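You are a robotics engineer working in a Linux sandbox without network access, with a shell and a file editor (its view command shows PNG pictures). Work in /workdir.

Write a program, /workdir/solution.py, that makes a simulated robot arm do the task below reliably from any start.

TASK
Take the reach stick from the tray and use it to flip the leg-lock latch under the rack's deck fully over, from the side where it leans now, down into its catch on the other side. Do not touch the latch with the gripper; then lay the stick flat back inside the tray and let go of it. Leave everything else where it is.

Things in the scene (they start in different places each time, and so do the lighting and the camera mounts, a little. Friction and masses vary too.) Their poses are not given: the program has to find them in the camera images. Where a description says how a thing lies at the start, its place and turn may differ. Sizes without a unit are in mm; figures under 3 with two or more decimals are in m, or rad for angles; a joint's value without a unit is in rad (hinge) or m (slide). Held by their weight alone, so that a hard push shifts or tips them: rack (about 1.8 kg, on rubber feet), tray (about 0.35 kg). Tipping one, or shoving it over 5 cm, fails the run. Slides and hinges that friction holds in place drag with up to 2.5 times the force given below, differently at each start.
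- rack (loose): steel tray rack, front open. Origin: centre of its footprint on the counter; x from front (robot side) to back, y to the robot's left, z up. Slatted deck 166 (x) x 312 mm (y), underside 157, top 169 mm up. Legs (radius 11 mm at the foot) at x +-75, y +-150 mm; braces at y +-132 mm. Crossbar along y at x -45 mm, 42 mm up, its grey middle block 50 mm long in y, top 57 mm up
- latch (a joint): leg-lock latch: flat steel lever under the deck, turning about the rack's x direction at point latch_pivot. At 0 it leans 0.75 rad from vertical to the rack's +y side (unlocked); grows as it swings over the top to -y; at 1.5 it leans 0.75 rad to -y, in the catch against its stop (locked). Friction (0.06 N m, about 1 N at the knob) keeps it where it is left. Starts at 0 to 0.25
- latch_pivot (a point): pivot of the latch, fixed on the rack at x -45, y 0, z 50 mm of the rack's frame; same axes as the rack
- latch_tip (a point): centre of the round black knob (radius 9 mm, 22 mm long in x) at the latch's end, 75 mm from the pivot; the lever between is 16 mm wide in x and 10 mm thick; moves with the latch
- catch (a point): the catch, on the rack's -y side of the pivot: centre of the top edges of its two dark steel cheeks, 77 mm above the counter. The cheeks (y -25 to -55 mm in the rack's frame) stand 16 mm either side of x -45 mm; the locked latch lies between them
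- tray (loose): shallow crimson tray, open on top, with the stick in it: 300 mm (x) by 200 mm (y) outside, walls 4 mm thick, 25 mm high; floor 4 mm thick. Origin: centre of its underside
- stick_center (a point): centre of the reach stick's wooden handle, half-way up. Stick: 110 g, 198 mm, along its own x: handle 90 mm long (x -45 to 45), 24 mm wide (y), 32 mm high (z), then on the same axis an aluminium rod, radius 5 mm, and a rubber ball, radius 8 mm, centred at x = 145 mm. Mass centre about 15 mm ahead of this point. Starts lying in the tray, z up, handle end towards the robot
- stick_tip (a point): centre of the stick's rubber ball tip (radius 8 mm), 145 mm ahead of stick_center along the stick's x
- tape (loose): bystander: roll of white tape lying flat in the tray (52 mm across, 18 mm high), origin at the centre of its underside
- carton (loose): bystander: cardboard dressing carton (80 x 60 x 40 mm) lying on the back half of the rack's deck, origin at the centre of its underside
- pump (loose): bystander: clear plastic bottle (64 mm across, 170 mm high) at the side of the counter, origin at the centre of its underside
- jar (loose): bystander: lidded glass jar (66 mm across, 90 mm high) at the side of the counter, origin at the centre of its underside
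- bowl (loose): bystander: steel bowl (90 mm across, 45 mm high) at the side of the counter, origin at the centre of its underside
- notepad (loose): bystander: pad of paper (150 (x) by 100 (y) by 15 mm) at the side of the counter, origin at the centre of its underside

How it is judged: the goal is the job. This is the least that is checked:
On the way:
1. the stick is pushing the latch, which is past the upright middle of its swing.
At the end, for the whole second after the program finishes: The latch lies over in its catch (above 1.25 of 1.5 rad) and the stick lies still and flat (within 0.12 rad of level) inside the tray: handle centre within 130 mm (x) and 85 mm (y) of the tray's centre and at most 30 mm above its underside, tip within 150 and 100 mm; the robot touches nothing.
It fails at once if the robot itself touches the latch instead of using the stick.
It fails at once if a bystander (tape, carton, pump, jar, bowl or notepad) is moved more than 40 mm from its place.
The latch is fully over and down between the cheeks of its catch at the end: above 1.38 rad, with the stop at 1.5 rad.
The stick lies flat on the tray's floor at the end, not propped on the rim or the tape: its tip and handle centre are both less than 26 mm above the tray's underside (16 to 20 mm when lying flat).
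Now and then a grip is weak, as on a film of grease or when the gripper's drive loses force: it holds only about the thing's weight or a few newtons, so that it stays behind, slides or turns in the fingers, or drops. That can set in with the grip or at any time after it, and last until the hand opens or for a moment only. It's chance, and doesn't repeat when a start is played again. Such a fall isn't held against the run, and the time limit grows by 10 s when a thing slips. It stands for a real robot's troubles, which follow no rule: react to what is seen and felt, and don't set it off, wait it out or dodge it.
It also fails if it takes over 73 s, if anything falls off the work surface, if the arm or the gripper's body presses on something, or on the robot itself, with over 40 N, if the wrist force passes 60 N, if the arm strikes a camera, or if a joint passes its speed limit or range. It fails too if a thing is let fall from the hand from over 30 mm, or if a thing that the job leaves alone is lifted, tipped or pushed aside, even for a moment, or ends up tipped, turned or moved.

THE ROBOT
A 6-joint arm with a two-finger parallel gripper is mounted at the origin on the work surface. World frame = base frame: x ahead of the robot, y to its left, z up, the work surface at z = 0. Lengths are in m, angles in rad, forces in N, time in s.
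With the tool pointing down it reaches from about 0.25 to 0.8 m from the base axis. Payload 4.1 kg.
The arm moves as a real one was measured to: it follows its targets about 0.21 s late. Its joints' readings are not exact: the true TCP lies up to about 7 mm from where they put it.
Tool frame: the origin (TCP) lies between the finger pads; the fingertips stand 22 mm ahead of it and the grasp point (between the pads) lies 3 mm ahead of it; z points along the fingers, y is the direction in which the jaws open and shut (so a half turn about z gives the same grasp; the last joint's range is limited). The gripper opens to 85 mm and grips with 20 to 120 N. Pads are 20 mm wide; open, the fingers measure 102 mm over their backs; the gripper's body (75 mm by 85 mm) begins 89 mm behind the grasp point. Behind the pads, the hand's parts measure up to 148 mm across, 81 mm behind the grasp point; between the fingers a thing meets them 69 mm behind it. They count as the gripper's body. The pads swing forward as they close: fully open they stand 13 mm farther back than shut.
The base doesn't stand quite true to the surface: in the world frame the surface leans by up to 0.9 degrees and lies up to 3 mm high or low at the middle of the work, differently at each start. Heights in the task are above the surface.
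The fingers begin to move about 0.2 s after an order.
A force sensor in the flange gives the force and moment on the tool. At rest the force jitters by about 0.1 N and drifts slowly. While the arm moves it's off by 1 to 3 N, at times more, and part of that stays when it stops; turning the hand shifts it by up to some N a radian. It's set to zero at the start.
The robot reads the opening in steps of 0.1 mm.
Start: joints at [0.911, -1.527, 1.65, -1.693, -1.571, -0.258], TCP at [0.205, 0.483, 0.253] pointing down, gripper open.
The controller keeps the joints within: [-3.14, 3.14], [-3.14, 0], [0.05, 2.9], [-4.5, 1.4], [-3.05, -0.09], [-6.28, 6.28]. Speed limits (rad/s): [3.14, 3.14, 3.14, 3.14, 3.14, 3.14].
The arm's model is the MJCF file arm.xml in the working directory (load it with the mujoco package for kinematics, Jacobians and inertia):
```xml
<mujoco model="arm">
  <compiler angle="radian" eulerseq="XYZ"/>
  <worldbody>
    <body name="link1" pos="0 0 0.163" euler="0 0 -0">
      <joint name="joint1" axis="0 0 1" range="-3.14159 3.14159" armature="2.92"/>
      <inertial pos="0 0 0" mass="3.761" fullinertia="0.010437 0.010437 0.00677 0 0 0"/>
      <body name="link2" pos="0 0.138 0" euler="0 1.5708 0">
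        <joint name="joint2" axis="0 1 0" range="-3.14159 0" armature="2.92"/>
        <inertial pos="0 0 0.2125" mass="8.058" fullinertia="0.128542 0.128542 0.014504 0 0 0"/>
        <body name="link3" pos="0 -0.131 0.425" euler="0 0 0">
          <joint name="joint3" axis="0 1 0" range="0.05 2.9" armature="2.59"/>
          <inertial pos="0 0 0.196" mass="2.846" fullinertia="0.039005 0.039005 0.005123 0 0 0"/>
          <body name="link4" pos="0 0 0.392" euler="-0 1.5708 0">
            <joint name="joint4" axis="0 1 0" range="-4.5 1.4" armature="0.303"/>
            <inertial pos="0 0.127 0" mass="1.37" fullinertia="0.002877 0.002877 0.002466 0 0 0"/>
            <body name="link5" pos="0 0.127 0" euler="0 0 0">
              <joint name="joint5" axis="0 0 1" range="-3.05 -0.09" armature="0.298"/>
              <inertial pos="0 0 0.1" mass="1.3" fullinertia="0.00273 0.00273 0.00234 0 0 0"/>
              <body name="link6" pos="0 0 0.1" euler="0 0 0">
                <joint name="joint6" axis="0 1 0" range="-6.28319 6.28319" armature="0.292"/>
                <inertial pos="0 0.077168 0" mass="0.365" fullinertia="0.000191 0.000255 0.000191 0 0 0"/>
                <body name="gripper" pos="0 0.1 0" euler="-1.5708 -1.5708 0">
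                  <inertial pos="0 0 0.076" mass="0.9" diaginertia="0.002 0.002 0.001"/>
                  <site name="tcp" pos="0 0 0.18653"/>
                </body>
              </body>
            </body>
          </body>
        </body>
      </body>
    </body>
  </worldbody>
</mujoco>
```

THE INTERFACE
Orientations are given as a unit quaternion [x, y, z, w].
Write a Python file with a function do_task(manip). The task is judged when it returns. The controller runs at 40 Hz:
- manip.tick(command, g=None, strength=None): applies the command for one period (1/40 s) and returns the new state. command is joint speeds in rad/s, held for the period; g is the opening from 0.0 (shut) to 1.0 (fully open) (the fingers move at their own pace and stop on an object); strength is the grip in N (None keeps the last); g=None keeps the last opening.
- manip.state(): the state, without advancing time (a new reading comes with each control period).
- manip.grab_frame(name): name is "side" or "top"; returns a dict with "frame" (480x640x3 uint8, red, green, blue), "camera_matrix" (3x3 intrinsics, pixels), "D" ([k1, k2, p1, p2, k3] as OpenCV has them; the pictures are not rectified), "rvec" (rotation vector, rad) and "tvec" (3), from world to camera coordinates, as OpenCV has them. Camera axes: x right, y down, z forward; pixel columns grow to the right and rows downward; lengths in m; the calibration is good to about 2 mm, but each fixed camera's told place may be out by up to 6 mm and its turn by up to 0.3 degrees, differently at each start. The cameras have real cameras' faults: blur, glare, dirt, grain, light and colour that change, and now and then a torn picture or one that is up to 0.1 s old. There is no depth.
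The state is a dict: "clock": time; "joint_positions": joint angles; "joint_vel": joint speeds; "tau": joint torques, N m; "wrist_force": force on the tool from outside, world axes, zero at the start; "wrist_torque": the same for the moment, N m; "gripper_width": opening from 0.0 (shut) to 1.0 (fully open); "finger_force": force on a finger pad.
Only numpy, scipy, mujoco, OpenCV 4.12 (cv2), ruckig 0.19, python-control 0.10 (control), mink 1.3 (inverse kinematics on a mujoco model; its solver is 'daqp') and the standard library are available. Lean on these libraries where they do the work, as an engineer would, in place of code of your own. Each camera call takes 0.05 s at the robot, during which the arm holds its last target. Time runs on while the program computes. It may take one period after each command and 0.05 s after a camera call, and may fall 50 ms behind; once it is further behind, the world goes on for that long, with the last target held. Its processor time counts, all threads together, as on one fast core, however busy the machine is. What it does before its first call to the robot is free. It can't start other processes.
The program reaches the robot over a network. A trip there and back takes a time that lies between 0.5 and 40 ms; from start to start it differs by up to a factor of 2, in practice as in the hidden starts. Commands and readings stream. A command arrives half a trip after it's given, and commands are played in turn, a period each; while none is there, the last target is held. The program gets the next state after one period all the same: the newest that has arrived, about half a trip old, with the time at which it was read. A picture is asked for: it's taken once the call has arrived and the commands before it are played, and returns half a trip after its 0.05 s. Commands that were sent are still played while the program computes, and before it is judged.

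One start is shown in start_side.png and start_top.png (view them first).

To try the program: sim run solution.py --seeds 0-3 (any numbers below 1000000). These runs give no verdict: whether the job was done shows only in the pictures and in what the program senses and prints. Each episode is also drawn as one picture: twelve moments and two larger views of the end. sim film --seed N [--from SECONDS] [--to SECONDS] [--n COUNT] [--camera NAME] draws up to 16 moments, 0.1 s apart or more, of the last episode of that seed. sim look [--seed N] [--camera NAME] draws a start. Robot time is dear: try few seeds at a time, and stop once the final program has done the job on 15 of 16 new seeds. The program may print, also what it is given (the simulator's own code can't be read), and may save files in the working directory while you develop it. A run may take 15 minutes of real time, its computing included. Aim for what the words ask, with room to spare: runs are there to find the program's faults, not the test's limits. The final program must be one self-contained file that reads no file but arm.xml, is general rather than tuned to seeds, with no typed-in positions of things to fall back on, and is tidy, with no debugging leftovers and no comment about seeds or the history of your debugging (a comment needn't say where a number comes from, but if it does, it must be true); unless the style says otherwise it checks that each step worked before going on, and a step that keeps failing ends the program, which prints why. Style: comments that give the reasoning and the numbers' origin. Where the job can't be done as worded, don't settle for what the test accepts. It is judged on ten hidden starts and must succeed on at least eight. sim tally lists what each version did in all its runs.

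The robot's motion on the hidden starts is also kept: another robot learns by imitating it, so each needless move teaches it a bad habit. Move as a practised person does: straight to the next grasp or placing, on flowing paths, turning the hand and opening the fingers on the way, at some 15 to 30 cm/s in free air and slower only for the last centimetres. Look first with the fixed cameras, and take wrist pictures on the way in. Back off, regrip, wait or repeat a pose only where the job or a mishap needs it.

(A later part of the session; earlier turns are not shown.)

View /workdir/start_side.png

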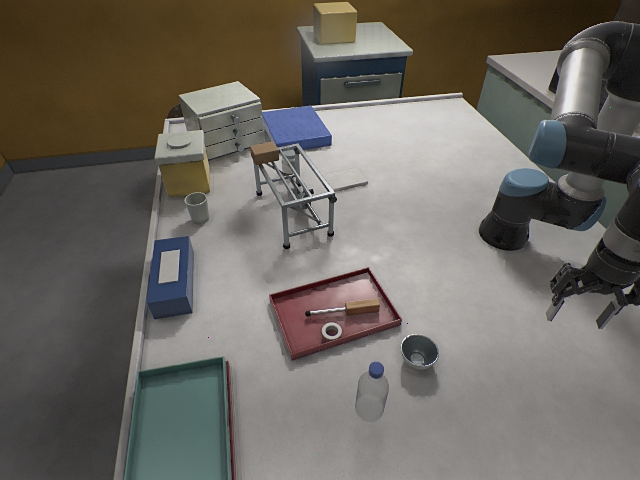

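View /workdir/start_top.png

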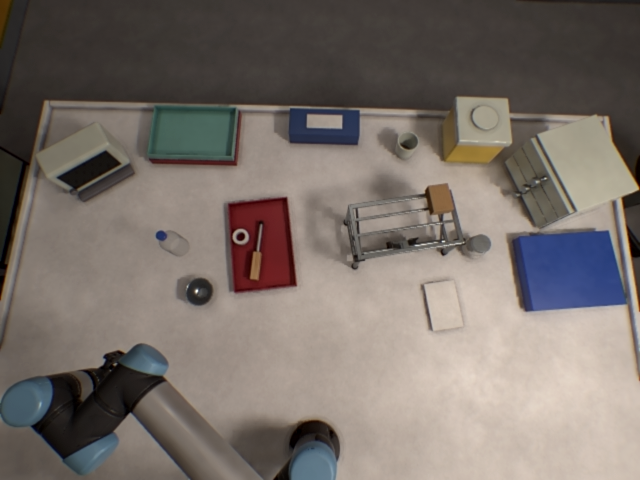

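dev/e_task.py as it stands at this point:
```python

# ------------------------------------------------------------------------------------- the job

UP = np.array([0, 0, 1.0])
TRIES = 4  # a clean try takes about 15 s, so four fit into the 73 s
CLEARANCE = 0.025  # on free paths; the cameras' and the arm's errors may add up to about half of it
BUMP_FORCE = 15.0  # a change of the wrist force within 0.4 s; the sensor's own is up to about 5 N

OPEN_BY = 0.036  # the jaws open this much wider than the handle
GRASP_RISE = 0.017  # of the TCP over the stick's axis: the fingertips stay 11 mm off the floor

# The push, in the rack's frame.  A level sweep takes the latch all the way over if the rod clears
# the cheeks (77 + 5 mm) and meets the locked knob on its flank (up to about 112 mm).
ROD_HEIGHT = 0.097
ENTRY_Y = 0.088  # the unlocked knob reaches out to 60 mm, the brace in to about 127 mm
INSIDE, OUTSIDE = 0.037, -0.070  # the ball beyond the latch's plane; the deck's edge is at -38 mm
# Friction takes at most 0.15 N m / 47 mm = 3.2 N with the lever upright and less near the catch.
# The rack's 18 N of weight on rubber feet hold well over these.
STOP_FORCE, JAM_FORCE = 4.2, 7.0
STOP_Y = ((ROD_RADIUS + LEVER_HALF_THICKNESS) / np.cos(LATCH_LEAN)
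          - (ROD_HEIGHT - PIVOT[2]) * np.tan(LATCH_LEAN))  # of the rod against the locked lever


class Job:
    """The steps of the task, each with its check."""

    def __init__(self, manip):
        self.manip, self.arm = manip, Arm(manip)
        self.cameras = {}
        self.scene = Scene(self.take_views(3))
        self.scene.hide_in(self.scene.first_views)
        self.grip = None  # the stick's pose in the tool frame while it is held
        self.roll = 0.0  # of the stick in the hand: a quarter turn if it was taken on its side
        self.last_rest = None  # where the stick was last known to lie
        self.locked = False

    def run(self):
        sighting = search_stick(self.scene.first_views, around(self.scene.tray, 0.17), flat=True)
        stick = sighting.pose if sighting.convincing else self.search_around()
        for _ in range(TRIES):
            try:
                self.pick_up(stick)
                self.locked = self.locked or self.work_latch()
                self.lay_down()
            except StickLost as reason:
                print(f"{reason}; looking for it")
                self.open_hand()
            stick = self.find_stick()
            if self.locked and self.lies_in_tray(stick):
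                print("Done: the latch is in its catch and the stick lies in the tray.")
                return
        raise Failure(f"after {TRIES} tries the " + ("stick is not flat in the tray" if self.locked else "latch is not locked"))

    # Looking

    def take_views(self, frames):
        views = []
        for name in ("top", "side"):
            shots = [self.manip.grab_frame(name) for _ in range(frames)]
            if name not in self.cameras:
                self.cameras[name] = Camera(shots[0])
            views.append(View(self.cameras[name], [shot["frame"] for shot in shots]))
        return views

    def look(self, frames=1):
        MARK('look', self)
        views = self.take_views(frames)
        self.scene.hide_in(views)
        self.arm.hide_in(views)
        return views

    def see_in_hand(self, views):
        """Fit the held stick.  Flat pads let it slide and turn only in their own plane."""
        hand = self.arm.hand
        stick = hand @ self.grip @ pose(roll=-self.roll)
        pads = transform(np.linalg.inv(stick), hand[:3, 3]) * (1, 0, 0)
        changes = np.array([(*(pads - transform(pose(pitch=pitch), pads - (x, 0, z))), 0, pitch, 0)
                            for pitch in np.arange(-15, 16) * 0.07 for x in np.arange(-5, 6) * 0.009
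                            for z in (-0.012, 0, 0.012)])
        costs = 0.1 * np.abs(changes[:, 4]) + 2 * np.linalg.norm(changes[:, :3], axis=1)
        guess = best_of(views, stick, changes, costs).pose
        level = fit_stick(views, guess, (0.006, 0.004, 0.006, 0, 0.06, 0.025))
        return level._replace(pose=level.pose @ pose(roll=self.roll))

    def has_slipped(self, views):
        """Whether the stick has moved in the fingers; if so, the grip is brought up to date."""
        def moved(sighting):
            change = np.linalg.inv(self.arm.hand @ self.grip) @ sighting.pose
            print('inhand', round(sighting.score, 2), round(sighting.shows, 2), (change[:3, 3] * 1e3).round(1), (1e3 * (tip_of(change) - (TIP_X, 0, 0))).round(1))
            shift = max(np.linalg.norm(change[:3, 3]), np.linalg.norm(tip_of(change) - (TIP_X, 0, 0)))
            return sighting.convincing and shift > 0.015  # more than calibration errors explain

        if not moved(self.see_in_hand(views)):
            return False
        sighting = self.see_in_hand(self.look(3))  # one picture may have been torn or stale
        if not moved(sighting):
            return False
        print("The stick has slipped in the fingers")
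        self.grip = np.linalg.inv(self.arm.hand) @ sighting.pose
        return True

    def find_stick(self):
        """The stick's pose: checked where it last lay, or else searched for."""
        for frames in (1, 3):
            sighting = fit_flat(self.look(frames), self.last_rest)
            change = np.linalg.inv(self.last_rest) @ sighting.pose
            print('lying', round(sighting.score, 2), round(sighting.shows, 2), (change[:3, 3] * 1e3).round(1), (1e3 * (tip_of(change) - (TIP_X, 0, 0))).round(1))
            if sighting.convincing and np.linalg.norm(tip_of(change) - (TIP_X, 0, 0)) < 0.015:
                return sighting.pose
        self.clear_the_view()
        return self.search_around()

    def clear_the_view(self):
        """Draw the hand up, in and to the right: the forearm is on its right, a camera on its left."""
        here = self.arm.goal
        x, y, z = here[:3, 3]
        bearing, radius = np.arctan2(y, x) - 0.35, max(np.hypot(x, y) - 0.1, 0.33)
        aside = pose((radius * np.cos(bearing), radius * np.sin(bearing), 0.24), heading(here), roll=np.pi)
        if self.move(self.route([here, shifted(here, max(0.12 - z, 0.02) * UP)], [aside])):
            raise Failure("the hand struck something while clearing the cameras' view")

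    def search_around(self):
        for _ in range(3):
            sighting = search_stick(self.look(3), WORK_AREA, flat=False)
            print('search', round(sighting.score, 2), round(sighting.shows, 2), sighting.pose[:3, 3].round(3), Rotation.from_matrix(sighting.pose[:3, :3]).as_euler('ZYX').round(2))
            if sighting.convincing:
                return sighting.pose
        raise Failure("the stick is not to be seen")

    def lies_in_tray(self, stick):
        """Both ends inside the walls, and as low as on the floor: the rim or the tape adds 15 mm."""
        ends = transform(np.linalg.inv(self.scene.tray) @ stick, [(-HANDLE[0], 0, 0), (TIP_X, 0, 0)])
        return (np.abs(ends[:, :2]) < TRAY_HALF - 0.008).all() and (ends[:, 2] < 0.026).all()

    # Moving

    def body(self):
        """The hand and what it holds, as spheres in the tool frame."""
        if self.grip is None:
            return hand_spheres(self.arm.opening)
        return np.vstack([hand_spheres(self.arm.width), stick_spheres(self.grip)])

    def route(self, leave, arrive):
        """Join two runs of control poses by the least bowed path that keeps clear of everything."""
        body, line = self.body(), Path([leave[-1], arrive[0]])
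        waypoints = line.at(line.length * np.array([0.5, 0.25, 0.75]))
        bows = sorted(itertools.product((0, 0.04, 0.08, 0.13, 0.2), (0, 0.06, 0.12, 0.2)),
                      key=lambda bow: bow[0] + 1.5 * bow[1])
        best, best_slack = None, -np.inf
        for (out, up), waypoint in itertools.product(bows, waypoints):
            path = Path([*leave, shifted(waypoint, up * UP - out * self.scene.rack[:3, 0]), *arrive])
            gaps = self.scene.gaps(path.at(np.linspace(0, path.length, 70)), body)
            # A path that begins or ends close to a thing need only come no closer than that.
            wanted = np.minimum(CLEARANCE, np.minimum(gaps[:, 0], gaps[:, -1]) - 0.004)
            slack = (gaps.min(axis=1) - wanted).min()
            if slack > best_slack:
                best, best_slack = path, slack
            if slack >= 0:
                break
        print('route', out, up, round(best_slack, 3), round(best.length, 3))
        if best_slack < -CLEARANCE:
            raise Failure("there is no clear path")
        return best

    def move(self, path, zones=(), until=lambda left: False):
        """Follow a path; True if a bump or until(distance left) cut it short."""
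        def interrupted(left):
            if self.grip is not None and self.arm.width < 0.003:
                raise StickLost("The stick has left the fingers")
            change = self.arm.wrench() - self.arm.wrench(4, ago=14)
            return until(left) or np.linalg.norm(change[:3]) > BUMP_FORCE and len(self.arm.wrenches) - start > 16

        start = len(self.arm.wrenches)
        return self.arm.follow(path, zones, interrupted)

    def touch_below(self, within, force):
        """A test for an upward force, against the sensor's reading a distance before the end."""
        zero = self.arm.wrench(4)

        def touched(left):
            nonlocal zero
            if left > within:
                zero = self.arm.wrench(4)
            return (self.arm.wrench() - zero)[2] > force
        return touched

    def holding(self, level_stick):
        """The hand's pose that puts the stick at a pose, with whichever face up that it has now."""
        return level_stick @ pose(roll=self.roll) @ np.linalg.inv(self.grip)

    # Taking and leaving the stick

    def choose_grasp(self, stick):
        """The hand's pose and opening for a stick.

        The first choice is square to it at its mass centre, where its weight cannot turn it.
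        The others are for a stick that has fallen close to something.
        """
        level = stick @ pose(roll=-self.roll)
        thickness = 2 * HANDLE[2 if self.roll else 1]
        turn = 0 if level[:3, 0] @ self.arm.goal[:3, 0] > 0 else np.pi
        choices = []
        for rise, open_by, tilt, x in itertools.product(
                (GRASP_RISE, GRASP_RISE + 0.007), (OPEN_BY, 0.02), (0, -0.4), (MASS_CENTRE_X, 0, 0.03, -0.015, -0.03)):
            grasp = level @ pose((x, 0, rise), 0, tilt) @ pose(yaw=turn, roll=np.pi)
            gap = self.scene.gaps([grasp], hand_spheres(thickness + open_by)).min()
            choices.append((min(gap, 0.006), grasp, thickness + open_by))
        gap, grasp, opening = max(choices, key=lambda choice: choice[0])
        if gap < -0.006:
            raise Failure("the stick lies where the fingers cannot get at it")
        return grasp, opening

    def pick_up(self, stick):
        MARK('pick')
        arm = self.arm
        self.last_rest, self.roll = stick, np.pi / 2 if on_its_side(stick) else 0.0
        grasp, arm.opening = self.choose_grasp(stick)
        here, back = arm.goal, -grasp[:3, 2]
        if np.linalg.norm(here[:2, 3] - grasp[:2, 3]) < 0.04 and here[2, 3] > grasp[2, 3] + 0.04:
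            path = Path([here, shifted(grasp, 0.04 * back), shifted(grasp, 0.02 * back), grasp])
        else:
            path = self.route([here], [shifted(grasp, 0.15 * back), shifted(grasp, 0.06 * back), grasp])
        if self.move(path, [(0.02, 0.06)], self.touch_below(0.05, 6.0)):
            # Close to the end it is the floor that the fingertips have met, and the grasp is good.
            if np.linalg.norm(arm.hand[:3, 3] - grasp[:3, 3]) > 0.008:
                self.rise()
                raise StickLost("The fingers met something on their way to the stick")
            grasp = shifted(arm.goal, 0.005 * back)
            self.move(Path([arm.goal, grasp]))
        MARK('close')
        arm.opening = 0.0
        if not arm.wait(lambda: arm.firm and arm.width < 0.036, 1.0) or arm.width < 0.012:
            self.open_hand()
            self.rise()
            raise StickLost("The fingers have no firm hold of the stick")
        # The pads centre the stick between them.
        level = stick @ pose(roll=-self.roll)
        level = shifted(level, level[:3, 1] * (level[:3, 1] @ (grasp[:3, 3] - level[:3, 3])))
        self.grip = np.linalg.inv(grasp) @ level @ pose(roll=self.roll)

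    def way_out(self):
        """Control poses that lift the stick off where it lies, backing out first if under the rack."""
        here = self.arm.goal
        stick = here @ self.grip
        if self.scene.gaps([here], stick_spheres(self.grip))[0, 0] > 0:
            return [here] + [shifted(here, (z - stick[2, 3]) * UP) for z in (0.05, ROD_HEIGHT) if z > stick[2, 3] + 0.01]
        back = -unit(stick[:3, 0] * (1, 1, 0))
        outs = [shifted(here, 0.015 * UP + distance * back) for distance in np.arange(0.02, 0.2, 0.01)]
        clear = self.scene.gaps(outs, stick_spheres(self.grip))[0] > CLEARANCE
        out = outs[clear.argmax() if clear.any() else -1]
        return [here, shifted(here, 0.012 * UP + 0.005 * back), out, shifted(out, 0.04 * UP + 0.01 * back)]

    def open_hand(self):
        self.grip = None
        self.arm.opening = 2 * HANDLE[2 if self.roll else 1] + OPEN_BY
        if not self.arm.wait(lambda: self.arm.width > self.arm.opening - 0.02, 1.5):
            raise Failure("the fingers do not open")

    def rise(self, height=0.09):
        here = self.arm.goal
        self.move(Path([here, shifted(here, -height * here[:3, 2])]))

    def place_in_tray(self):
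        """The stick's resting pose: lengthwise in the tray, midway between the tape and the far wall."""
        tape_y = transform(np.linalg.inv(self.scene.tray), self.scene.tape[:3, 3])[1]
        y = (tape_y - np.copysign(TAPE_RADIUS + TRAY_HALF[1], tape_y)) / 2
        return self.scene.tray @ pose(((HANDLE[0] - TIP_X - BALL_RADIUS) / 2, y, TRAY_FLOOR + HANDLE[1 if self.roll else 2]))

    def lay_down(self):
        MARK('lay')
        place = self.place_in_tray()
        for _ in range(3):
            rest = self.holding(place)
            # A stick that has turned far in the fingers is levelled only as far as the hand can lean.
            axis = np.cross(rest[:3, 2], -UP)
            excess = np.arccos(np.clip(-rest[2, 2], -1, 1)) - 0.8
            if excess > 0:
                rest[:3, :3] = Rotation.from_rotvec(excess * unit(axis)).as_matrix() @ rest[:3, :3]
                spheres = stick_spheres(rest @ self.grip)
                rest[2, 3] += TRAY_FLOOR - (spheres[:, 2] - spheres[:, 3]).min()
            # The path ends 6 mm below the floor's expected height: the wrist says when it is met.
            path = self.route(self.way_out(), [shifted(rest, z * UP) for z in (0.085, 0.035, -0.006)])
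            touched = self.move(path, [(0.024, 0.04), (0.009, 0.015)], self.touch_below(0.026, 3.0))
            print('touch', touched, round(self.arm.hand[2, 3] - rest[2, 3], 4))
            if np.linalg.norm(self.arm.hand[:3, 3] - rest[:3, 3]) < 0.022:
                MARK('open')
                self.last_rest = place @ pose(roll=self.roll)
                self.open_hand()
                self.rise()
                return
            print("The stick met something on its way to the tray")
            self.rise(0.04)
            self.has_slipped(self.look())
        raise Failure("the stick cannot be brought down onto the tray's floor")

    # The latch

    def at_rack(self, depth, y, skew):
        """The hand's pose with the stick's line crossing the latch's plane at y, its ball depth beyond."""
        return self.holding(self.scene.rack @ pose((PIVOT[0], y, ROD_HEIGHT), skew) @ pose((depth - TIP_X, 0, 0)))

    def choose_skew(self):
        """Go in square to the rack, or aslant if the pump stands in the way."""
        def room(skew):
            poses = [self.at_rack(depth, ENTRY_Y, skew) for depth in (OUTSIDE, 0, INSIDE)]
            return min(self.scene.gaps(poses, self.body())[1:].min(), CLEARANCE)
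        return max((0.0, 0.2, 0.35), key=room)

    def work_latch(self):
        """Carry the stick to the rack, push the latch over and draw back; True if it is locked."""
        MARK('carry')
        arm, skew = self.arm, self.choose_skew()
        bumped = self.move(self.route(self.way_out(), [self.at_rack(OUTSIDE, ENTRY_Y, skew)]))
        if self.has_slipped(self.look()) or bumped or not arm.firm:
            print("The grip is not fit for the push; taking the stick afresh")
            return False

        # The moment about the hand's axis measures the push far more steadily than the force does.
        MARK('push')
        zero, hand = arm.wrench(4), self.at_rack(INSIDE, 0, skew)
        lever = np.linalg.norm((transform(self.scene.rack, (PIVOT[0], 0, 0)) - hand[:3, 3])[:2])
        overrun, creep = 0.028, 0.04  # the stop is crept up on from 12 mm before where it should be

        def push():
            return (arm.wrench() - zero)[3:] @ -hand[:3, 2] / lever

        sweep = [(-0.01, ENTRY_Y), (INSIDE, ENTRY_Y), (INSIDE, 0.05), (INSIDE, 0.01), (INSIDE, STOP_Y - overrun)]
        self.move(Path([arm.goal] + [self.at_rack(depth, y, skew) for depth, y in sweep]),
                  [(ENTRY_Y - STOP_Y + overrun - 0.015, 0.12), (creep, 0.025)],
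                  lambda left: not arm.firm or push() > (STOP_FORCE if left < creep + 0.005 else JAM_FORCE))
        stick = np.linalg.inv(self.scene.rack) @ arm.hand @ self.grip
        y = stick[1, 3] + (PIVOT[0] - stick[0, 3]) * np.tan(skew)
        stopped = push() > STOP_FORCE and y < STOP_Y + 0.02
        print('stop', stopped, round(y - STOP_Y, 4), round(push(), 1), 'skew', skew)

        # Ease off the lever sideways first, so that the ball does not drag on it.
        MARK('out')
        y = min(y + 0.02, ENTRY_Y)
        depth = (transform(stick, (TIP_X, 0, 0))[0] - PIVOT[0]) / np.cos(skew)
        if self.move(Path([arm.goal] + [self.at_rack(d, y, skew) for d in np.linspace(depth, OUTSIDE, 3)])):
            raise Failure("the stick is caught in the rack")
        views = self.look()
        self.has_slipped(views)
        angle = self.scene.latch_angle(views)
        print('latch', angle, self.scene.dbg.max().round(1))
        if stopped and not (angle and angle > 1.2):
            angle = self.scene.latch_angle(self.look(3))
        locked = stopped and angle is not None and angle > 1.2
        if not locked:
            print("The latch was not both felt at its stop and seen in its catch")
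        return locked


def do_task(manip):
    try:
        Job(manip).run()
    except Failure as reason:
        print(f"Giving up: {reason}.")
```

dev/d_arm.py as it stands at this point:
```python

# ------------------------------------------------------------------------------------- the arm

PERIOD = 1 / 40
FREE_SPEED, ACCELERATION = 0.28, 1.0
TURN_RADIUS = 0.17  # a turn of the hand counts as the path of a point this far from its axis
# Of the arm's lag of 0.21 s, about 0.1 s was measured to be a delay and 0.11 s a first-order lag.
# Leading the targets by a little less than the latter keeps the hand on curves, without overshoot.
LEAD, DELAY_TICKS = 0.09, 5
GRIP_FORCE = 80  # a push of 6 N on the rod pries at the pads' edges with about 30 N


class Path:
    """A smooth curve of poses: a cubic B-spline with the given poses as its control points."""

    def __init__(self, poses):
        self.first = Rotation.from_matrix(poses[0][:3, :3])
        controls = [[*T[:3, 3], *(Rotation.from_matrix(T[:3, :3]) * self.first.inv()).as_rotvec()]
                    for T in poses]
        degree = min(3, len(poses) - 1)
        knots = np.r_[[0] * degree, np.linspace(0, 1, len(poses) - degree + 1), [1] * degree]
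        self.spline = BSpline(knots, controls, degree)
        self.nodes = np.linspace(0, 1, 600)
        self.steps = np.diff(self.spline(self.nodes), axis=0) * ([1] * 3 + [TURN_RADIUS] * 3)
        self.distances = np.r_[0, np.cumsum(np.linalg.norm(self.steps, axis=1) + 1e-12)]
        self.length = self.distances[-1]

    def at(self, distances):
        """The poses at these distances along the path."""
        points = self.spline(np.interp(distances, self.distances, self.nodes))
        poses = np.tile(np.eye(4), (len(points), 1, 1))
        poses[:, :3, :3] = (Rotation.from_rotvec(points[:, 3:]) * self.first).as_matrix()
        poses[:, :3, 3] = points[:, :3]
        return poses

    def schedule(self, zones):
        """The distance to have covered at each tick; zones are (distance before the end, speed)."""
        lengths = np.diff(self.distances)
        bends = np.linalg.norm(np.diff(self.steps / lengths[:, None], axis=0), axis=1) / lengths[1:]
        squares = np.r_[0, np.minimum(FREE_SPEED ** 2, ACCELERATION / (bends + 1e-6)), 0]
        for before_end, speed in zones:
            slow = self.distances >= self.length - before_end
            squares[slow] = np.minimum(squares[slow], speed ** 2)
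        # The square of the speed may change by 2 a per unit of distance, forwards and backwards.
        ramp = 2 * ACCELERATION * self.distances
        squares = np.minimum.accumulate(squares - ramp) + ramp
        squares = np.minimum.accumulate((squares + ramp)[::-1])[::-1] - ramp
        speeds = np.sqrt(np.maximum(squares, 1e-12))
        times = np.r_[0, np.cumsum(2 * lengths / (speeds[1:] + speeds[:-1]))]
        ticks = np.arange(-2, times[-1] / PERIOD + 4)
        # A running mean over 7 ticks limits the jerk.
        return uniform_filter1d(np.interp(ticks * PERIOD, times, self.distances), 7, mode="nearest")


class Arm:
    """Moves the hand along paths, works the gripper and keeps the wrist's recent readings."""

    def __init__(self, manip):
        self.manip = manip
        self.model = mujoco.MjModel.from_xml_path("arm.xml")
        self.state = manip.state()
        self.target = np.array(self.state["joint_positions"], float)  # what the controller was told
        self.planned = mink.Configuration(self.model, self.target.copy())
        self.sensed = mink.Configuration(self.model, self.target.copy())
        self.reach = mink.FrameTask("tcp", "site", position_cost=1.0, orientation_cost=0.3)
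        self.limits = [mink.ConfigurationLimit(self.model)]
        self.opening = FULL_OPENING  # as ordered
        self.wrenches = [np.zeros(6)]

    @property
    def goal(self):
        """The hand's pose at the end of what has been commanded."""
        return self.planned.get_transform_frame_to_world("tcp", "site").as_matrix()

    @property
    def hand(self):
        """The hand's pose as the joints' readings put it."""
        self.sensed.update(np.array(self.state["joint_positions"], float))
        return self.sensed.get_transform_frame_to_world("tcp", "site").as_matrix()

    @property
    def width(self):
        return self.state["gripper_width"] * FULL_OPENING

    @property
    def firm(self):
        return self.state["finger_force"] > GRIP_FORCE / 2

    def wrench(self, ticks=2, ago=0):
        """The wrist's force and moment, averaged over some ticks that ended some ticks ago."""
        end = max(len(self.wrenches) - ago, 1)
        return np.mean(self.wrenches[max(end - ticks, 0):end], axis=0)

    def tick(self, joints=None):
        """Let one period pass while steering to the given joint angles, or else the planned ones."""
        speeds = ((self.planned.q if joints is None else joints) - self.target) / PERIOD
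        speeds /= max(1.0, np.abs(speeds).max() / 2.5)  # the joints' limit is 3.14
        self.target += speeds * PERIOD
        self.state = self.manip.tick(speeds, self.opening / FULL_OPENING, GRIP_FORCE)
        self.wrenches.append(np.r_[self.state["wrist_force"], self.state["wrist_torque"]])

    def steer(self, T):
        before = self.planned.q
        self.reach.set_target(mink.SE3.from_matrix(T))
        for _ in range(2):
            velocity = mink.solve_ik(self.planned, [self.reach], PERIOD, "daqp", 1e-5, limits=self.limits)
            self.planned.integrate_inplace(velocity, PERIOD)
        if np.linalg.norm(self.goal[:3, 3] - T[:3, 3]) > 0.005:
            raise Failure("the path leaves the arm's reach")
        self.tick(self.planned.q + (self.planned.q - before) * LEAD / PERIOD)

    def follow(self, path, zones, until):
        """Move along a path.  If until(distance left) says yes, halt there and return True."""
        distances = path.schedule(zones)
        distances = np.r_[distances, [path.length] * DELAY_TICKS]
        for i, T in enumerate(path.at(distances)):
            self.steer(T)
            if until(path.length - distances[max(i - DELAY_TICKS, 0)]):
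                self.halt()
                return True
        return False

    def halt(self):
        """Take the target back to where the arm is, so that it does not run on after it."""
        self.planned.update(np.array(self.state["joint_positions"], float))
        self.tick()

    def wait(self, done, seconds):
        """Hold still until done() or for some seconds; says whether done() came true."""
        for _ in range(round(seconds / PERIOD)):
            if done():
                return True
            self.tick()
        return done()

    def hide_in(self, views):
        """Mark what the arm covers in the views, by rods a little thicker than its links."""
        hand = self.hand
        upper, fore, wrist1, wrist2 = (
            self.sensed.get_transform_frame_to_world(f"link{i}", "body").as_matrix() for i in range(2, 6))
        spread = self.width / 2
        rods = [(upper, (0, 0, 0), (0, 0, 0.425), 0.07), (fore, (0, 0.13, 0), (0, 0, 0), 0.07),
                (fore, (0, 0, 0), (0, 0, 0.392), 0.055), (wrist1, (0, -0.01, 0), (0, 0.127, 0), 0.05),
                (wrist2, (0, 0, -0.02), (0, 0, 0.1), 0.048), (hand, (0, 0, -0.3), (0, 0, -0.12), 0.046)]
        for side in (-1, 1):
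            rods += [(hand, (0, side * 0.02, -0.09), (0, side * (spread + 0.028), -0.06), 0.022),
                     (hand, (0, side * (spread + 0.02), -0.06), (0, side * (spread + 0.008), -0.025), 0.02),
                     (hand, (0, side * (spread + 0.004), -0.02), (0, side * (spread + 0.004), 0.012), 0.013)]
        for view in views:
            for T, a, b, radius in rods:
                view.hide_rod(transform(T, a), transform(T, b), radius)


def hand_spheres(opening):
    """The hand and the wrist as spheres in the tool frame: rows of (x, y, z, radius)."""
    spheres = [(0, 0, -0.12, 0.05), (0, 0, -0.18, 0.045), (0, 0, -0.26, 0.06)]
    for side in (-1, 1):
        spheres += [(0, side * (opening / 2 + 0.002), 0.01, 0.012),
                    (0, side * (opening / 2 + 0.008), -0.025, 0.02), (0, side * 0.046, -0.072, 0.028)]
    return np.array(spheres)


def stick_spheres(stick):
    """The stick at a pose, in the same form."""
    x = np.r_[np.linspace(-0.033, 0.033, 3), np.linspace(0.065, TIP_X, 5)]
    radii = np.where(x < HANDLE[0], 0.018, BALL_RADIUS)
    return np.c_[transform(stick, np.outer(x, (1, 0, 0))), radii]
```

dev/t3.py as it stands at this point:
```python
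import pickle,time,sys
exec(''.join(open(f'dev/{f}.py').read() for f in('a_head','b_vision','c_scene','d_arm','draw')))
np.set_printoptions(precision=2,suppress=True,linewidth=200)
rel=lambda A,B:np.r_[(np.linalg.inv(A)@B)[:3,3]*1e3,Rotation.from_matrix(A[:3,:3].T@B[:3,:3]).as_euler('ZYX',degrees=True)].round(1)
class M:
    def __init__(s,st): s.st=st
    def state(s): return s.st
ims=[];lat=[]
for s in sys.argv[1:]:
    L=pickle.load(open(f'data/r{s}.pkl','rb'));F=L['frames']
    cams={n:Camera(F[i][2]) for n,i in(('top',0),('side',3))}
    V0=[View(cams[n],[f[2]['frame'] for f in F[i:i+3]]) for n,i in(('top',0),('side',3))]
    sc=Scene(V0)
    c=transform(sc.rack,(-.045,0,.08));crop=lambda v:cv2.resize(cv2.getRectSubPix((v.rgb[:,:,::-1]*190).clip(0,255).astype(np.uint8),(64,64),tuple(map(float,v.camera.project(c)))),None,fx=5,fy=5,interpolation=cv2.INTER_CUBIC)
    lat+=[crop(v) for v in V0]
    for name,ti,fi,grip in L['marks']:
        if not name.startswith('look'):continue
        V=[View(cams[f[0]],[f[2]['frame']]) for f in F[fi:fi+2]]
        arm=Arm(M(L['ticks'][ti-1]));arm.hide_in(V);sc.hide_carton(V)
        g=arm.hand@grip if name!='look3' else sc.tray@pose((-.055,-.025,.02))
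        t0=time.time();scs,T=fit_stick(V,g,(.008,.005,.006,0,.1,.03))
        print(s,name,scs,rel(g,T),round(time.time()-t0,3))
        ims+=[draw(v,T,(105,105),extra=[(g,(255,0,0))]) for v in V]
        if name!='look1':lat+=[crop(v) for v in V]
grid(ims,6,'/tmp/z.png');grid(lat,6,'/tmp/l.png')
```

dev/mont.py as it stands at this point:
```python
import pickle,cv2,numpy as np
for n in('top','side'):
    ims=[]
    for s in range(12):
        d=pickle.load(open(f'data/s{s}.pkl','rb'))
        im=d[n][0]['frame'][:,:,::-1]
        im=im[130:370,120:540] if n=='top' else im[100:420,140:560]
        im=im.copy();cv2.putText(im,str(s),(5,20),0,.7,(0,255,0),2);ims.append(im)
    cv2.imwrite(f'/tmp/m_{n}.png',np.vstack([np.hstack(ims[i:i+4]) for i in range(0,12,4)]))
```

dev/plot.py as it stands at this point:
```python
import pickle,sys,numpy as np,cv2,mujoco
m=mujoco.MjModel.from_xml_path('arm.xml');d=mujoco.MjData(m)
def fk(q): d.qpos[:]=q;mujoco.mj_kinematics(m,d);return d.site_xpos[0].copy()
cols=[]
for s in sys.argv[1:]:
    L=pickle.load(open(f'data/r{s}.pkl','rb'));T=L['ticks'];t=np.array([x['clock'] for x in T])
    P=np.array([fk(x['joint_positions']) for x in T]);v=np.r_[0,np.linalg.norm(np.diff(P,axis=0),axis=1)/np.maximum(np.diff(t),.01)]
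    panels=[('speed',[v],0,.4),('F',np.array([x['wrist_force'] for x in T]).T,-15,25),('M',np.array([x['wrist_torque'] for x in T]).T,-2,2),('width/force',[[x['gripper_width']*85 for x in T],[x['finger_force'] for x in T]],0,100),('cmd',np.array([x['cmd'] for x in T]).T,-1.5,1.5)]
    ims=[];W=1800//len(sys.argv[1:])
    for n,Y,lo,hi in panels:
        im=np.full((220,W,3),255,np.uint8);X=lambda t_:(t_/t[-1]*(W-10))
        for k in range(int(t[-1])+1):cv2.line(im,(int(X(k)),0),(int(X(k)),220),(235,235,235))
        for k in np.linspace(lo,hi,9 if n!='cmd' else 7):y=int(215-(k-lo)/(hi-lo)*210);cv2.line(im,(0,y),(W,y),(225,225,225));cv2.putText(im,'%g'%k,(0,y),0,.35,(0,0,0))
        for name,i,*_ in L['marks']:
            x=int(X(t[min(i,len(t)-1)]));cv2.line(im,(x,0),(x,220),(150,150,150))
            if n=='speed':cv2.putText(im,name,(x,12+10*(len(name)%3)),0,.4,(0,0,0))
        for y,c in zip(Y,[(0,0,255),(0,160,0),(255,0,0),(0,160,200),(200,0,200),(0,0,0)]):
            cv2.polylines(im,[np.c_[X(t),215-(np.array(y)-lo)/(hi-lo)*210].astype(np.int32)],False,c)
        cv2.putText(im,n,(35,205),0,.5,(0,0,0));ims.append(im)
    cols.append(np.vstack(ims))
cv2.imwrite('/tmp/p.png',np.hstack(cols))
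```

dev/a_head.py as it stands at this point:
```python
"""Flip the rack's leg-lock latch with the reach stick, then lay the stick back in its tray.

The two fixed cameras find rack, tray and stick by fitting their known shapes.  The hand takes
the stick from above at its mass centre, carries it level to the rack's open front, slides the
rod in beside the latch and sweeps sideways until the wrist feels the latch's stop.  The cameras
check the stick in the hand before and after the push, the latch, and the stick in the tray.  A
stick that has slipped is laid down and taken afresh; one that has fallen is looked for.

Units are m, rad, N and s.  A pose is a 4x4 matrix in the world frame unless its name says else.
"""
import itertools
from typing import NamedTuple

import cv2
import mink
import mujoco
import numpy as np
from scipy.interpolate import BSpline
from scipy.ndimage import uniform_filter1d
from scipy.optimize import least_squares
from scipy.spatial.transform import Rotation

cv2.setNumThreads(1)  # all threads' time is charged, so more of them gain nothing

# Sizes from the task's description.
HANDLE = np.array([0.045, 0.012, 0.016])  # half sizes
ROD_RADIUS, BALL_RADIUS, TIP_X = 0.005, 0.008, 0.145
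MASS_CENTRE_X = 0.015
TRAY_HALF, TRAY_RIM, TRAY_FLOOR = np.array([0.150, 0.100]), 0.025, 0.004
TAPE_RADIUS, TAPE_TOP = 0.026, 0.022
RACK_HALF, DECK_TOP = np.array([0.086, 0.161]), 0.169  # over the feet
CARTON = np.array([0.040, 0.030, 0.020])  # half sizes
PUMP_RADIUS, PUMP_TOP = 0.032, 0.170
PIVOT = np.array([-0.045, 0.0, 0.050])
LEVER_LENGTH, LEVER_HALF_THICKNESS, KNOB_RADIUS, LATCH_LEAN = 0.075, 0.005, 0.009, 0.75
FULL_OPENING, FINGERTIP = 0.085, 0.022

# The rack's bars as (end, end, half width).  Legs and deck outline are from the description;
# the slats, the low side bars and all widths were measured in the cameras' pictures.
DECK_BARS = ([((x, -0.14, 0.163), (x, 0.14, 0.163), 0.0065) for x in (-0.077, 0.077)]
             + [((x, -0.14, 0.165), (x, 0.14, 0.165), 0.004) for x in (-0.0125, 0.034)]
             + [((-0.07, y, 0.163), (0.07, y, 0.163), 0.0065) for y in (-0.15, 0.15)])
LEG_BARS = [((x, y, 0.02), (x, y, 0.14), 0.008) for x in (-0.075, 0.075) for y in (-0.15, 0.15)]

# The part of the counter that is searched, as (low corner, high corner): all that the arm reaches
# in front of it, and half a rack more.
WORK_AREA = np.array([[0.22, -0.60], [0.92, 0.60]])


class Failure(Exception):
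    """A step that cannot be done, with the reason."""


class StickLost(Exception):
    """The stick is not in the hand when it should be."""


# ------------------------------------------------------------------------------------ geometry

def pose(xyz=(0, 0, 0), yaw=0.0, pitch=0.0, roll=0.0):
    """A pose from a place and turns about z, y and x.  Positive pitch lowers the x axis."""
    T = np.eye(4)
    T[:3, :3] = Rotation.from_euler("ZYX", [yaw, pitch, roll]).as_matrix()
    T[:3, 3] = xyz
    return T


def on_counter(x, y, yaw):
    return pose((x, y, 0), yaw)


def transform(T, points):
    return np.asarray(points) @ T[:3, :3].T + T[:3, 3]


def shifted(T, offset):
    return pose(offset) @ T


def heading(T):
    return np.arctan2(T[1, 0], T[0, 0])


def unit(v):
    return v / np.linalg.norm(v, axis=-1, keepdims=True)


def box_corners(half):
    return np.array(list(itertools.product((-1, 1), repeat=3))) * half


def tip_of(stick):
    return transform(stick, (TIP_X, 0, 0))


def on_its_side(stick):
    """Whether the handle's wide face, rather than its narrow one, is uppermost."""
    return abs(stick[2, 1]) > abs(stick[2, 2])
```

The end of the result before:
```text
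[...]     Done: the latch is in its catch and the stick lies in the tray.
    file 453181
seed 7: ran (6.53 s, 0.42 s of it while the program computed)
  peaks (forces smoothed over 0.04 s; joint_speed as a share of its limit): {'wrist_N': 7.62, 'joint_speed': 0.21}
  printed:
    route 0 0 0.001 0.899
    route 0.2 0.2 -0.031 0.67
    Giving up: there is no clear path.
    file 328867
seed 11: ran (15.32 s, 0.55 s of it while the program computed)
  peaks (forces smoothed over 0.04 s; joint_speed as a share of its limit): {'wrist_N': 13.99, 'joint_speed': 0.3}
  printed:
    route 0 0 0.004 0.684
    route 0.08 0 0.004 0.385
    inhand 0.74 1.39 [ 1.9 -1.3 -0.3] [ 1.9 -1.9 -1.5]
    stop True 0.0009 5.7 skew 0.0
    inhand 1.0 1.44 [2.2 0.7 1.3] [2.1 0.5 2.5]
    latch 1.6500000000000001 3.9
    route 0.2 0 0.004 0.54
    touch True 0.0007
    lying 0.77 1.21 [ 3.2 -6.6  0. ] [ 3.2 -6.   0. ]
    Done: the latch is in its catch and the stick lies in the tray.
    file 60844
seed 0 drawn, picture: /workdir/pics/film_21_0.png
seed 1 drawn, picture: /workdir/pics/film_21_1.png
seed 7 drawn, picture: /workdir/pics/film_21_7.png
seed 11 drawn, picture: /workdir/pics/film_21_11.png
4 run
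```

```bash
cd /workdir; python - <<'E'
s=open('dev/e_task.py').read()
a=s.index('    def route');b=s.index('    def move')
s=s[:a]+'''    def route(self, leave, arrive):
        """Join two runs of control poses by two more, placed for the tautest path that keeps clear."""
        body, line = self.body(), Path([leave[-1], arrive[0]])
        between = line.at(line.length * np.array([1 / 3, 2 / 3]))
        straight = Path([*leave, *between, *arrive])
        distances = np.linspace(0, straight.length, 50)
        poses, weights = straight.at(distances), straight.weights(distances)[:, len(leave):len(leave) + 2]
        # A path that begins or ends close to a thing need only come no closer than that.
        wanted = np.minimum(CLEARANCE, self.scene.gaps(poses[[0, -1]], body).min(axis=1) - 0.004)

        def slack(shifts):
            moved = poses.copy()
            moved[:, :3, 3] += weights @ shifts.reshape(2, 3)
            return (self.scene.gaps(moved, body) - wanted[:, None]).min(axis=0)

        def strain(shifts):
            a, b = shifts.reshape(2, 3) * (1, 1, 2)  # going over things costs more than going round
            return a @ a + (a - b) @ (a - b) + b @ b

        if slack(np.zeros(6)).min() >= 0:
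            return straight
        for detour in (-0.25 * self.scene.rack[:3, 0], 0.25 * UP):
            shifts = minimize(strain, np.tile(detour, 2), method="SLSQP", constraints={"type": "ineq", "fun": slack},
                              bounds=[(-0.4, 0.4), (-0.4, 0.4), (0, 0.4)] * 2, options={"maxiter": 15, "ftol": 1e-4}).x
            print('route', shifts.round(3), slack(shifts).min().round(3))
            if slack(shifts).min() > -0.008:
                return Path([*leave, *map(shifted, between, shifts.reshape(2, 3)), *arrive])
        raise Failure("there is no clear path")

'''+s[b:]
open('dev/e_task.py','w').write(s)
s=open('dev/d_arm.py').read()
s=s.replace('''    def schedule(''','''    def weights(self, distances):
        """The share of each control pose (columns) in the poses at these distances (rows)."""
        nodes = np.interp(distances, self.distances, self.nodes)
        return BSpline.design_matrix(nodes, self.spline.t, self.spline.k).toarray()

    def schedule(''')
open('dev/d_arm.py','w').write(s)
E
sed -i 's/import least_squares/import least_squares, minimize/' dev/a_head.py
cat > dev/t4.py <<'E'
# offline: plan all the paths for saved starts and draw them from above
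import pickle,time,sys,glob
exec(''.join(open(f'dev/{f}.py').read() for f in('a_head','b_vision','c_scene','d_arm','e_task')))
import matplotlib;matplotlib.use('Agg');import matplotlib.pyplot as plt
MARK=lambda *a:None
class M:
    def __init__(s,d): s.d=d;s.i=0
    def state(s): return s.d['s']
    def grab_frame(s,n): s.i+=1;return s.d[n][s.i%3]
fig,ax=plt.subplots(3,5,figsize=(20,13));ax=ax.ravel()
for s in range(14):
    j=Job(M(pickle.load(open(f'data/s{s}.pkl','rb'))));sc=j.scene
    st=search_stick(sc.first_views,around(sc.tray,.17),True).pose
    g,j.arm.opening=j.choose_grasp(st);b=-g[:3,2];t=[time.time()]
    p1=j.route([j.arm.goal],[shifted(g,.15*b),shifted(g,.06*b),g]);t.append(time.time())
    j.grip=np.linalg.inv(g)@st;j.arm.state=dict(j.arm.state,gripper_width=.24)
    Arm.goal_=Arm.goal;Arm.goal=g
    sk=j.choose_skew();p2=j.route(j.way_out(),[j.at_rack(OUTSIDE,ENTRY_Y,sk)]);t.append(time.time())
    Arm.goal=j.at_rack(OUTSIDE,-.012,sk);rest=j.holding(j.place_in_tray())
    p3=j.route(j.way_out(),[shifted(rest,z*UP) for z in(.085,.035,-.006)]);t.append(time.time())
    Arm.goal=Arm.goal_
    print(s,sk,np.diff(t).round(3),[round(p.length,2) for p in(p1,p2,p3)])
    a=ax[s]
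    for T,h in sc.obstacles:
        c=transform(T,np.array([(1,1,0),(1,-1,0),(-1,-1,0),(-1,1,0),(1,1,0)])*h);a.plot(-c[:,1],c[:,0],'k',lw=.7)
    for p,c in((p1,'g'),(p2,'r'),(p3,'b')):
        P=p.at(p.schedule(()));a.plot(-P[:,1,3],P[:,0,3],c)
        if c!='g':
            for T in P[::6]:e=transform(T@j.grip,[(-.045,0,0),(.15,0,0)]);a.plot(-e[:,1],e[:,0],c,lw=.3)
    a.set_aspect('equal');a.set_title(str(s))
plt.tight_layout();plt.savefig('/tmp/p.png',dpi=90)
E
python dev/t4.py
cat > dev/t3.py <<'E'
import pickle,time,sys
exec(''.join(open(f'dev/{f}.py').read() for f in('a_head','b_vision','c_scene','d_arm','e_task','draw')))
MARK=lambda *a:None
np.set_printoptions(precision=2,suppress=True,linewidth=200)
class M:
    def __init__(s,L): s.L=L;s.i=0
    def state(s): return s.L['ticks'][0]
    def grab_frame(s,n): f=s.L['frames'][s.i];assert f[0]==n;s.i+=1;return f[2]
ims=[];lat=[]
for s in sys.argv[1:]:
    L=pickle.load(open(f'data/r{s}.pkl','rb'));F=L['frames'];m=M(L);j=Job(m);sc=j.scene
    c=transform(sc.rack,(-.045,0,.08));crop=lambda v:cv2.resize(cv2.getRectSubPix((v.rgb[:,:,::-1]*190).clip(0,255).astype(np.uint8),(56,56),tuple(map(float,v.camera.project(c)))),None,fx=4,fy=4,interpolation=cv2.INTER_CUBIC)
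    k=0
    for name,ti,fi,grip in L['marks']:
        if not name.startswith('look') or grip is None or name=='look3':continue
        m.i=fi;j.arm.state=L['ticks'][ti-1];V=j.look(3 if F[fi+1][0]=='top' else 1);j.grip=grip
        g=j.arm.hand@grip;t0=time.time();S=j.see_in_hand(V);ch=np.linalg.inv(g)@S.pose;t1=time.time()
        print(s,k,round(S.score,2),round(S.shows,2),ch[:3,3]*1e3,(tip_of(ch)-(TIP_X,0,0))*1e3,'latch',sc.latch_angle(V),sc.dbg.max().round(1),np.diff([t0,t1,time.time()]))
        ims+=[draw(v,S.pose,(78,78),extra=[(g,(255,0,0))]) for v in V]
        if k==1:lat+=[crop(v) for v in sc.first_views+V]
        k+=1
grid(ims,8,'/tmp/z.png');grid(lat,8,'/tmp/l.png')
E
python dev/t3.py 0 1 2 3 11
```

View /tmp/p.png

View /tmp/z.png

```text
Traceback (most recent call last):
  File "/workdir/dev/t4.py", line 3, in <module>
    exec(''.join(open(f'dev/{f}.py').read() for f in('a_head','b_vision','c_scene','d_arm','e_task')))
    ~~~~^^^^^^^^^^^^^^^^^^^^^^^^^^^^^^^^^^^^^^^^^^^^^^^^^^^^^^^^^^^^^^^^^^^^^^^^^^^^^^^^^^^^^^^^^^^^^^
  File "<string>", line 907
    if not moved(self.see_in_hand(views)):
                                          ^
IndentationError: unindent does not match any outer indentation level
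Traceback (most recent call last):
  File "/workdir/dev/t3.py", line 2, in <module>
    exec(''.join(open(f'dev/{f}.py').read() for f in('a_head','b_vision','c_scene','d_arm','e_task','draw')))
    ~~~~^^^^^^^^^^^^^^^^^^^^^^^^^^^^^^^^^^^^^^^^^^^^^^^^^^^^^^^^^^^^^^^^^^^^^^^^^^^^^^^^^^^^^^^^^^^^^^^^^^^^^
  File "<string>", line 907
    if not moved(self.see_in_hand(views)):
                                          ^
IndentationError: unindent does not match any outer indentation level
```

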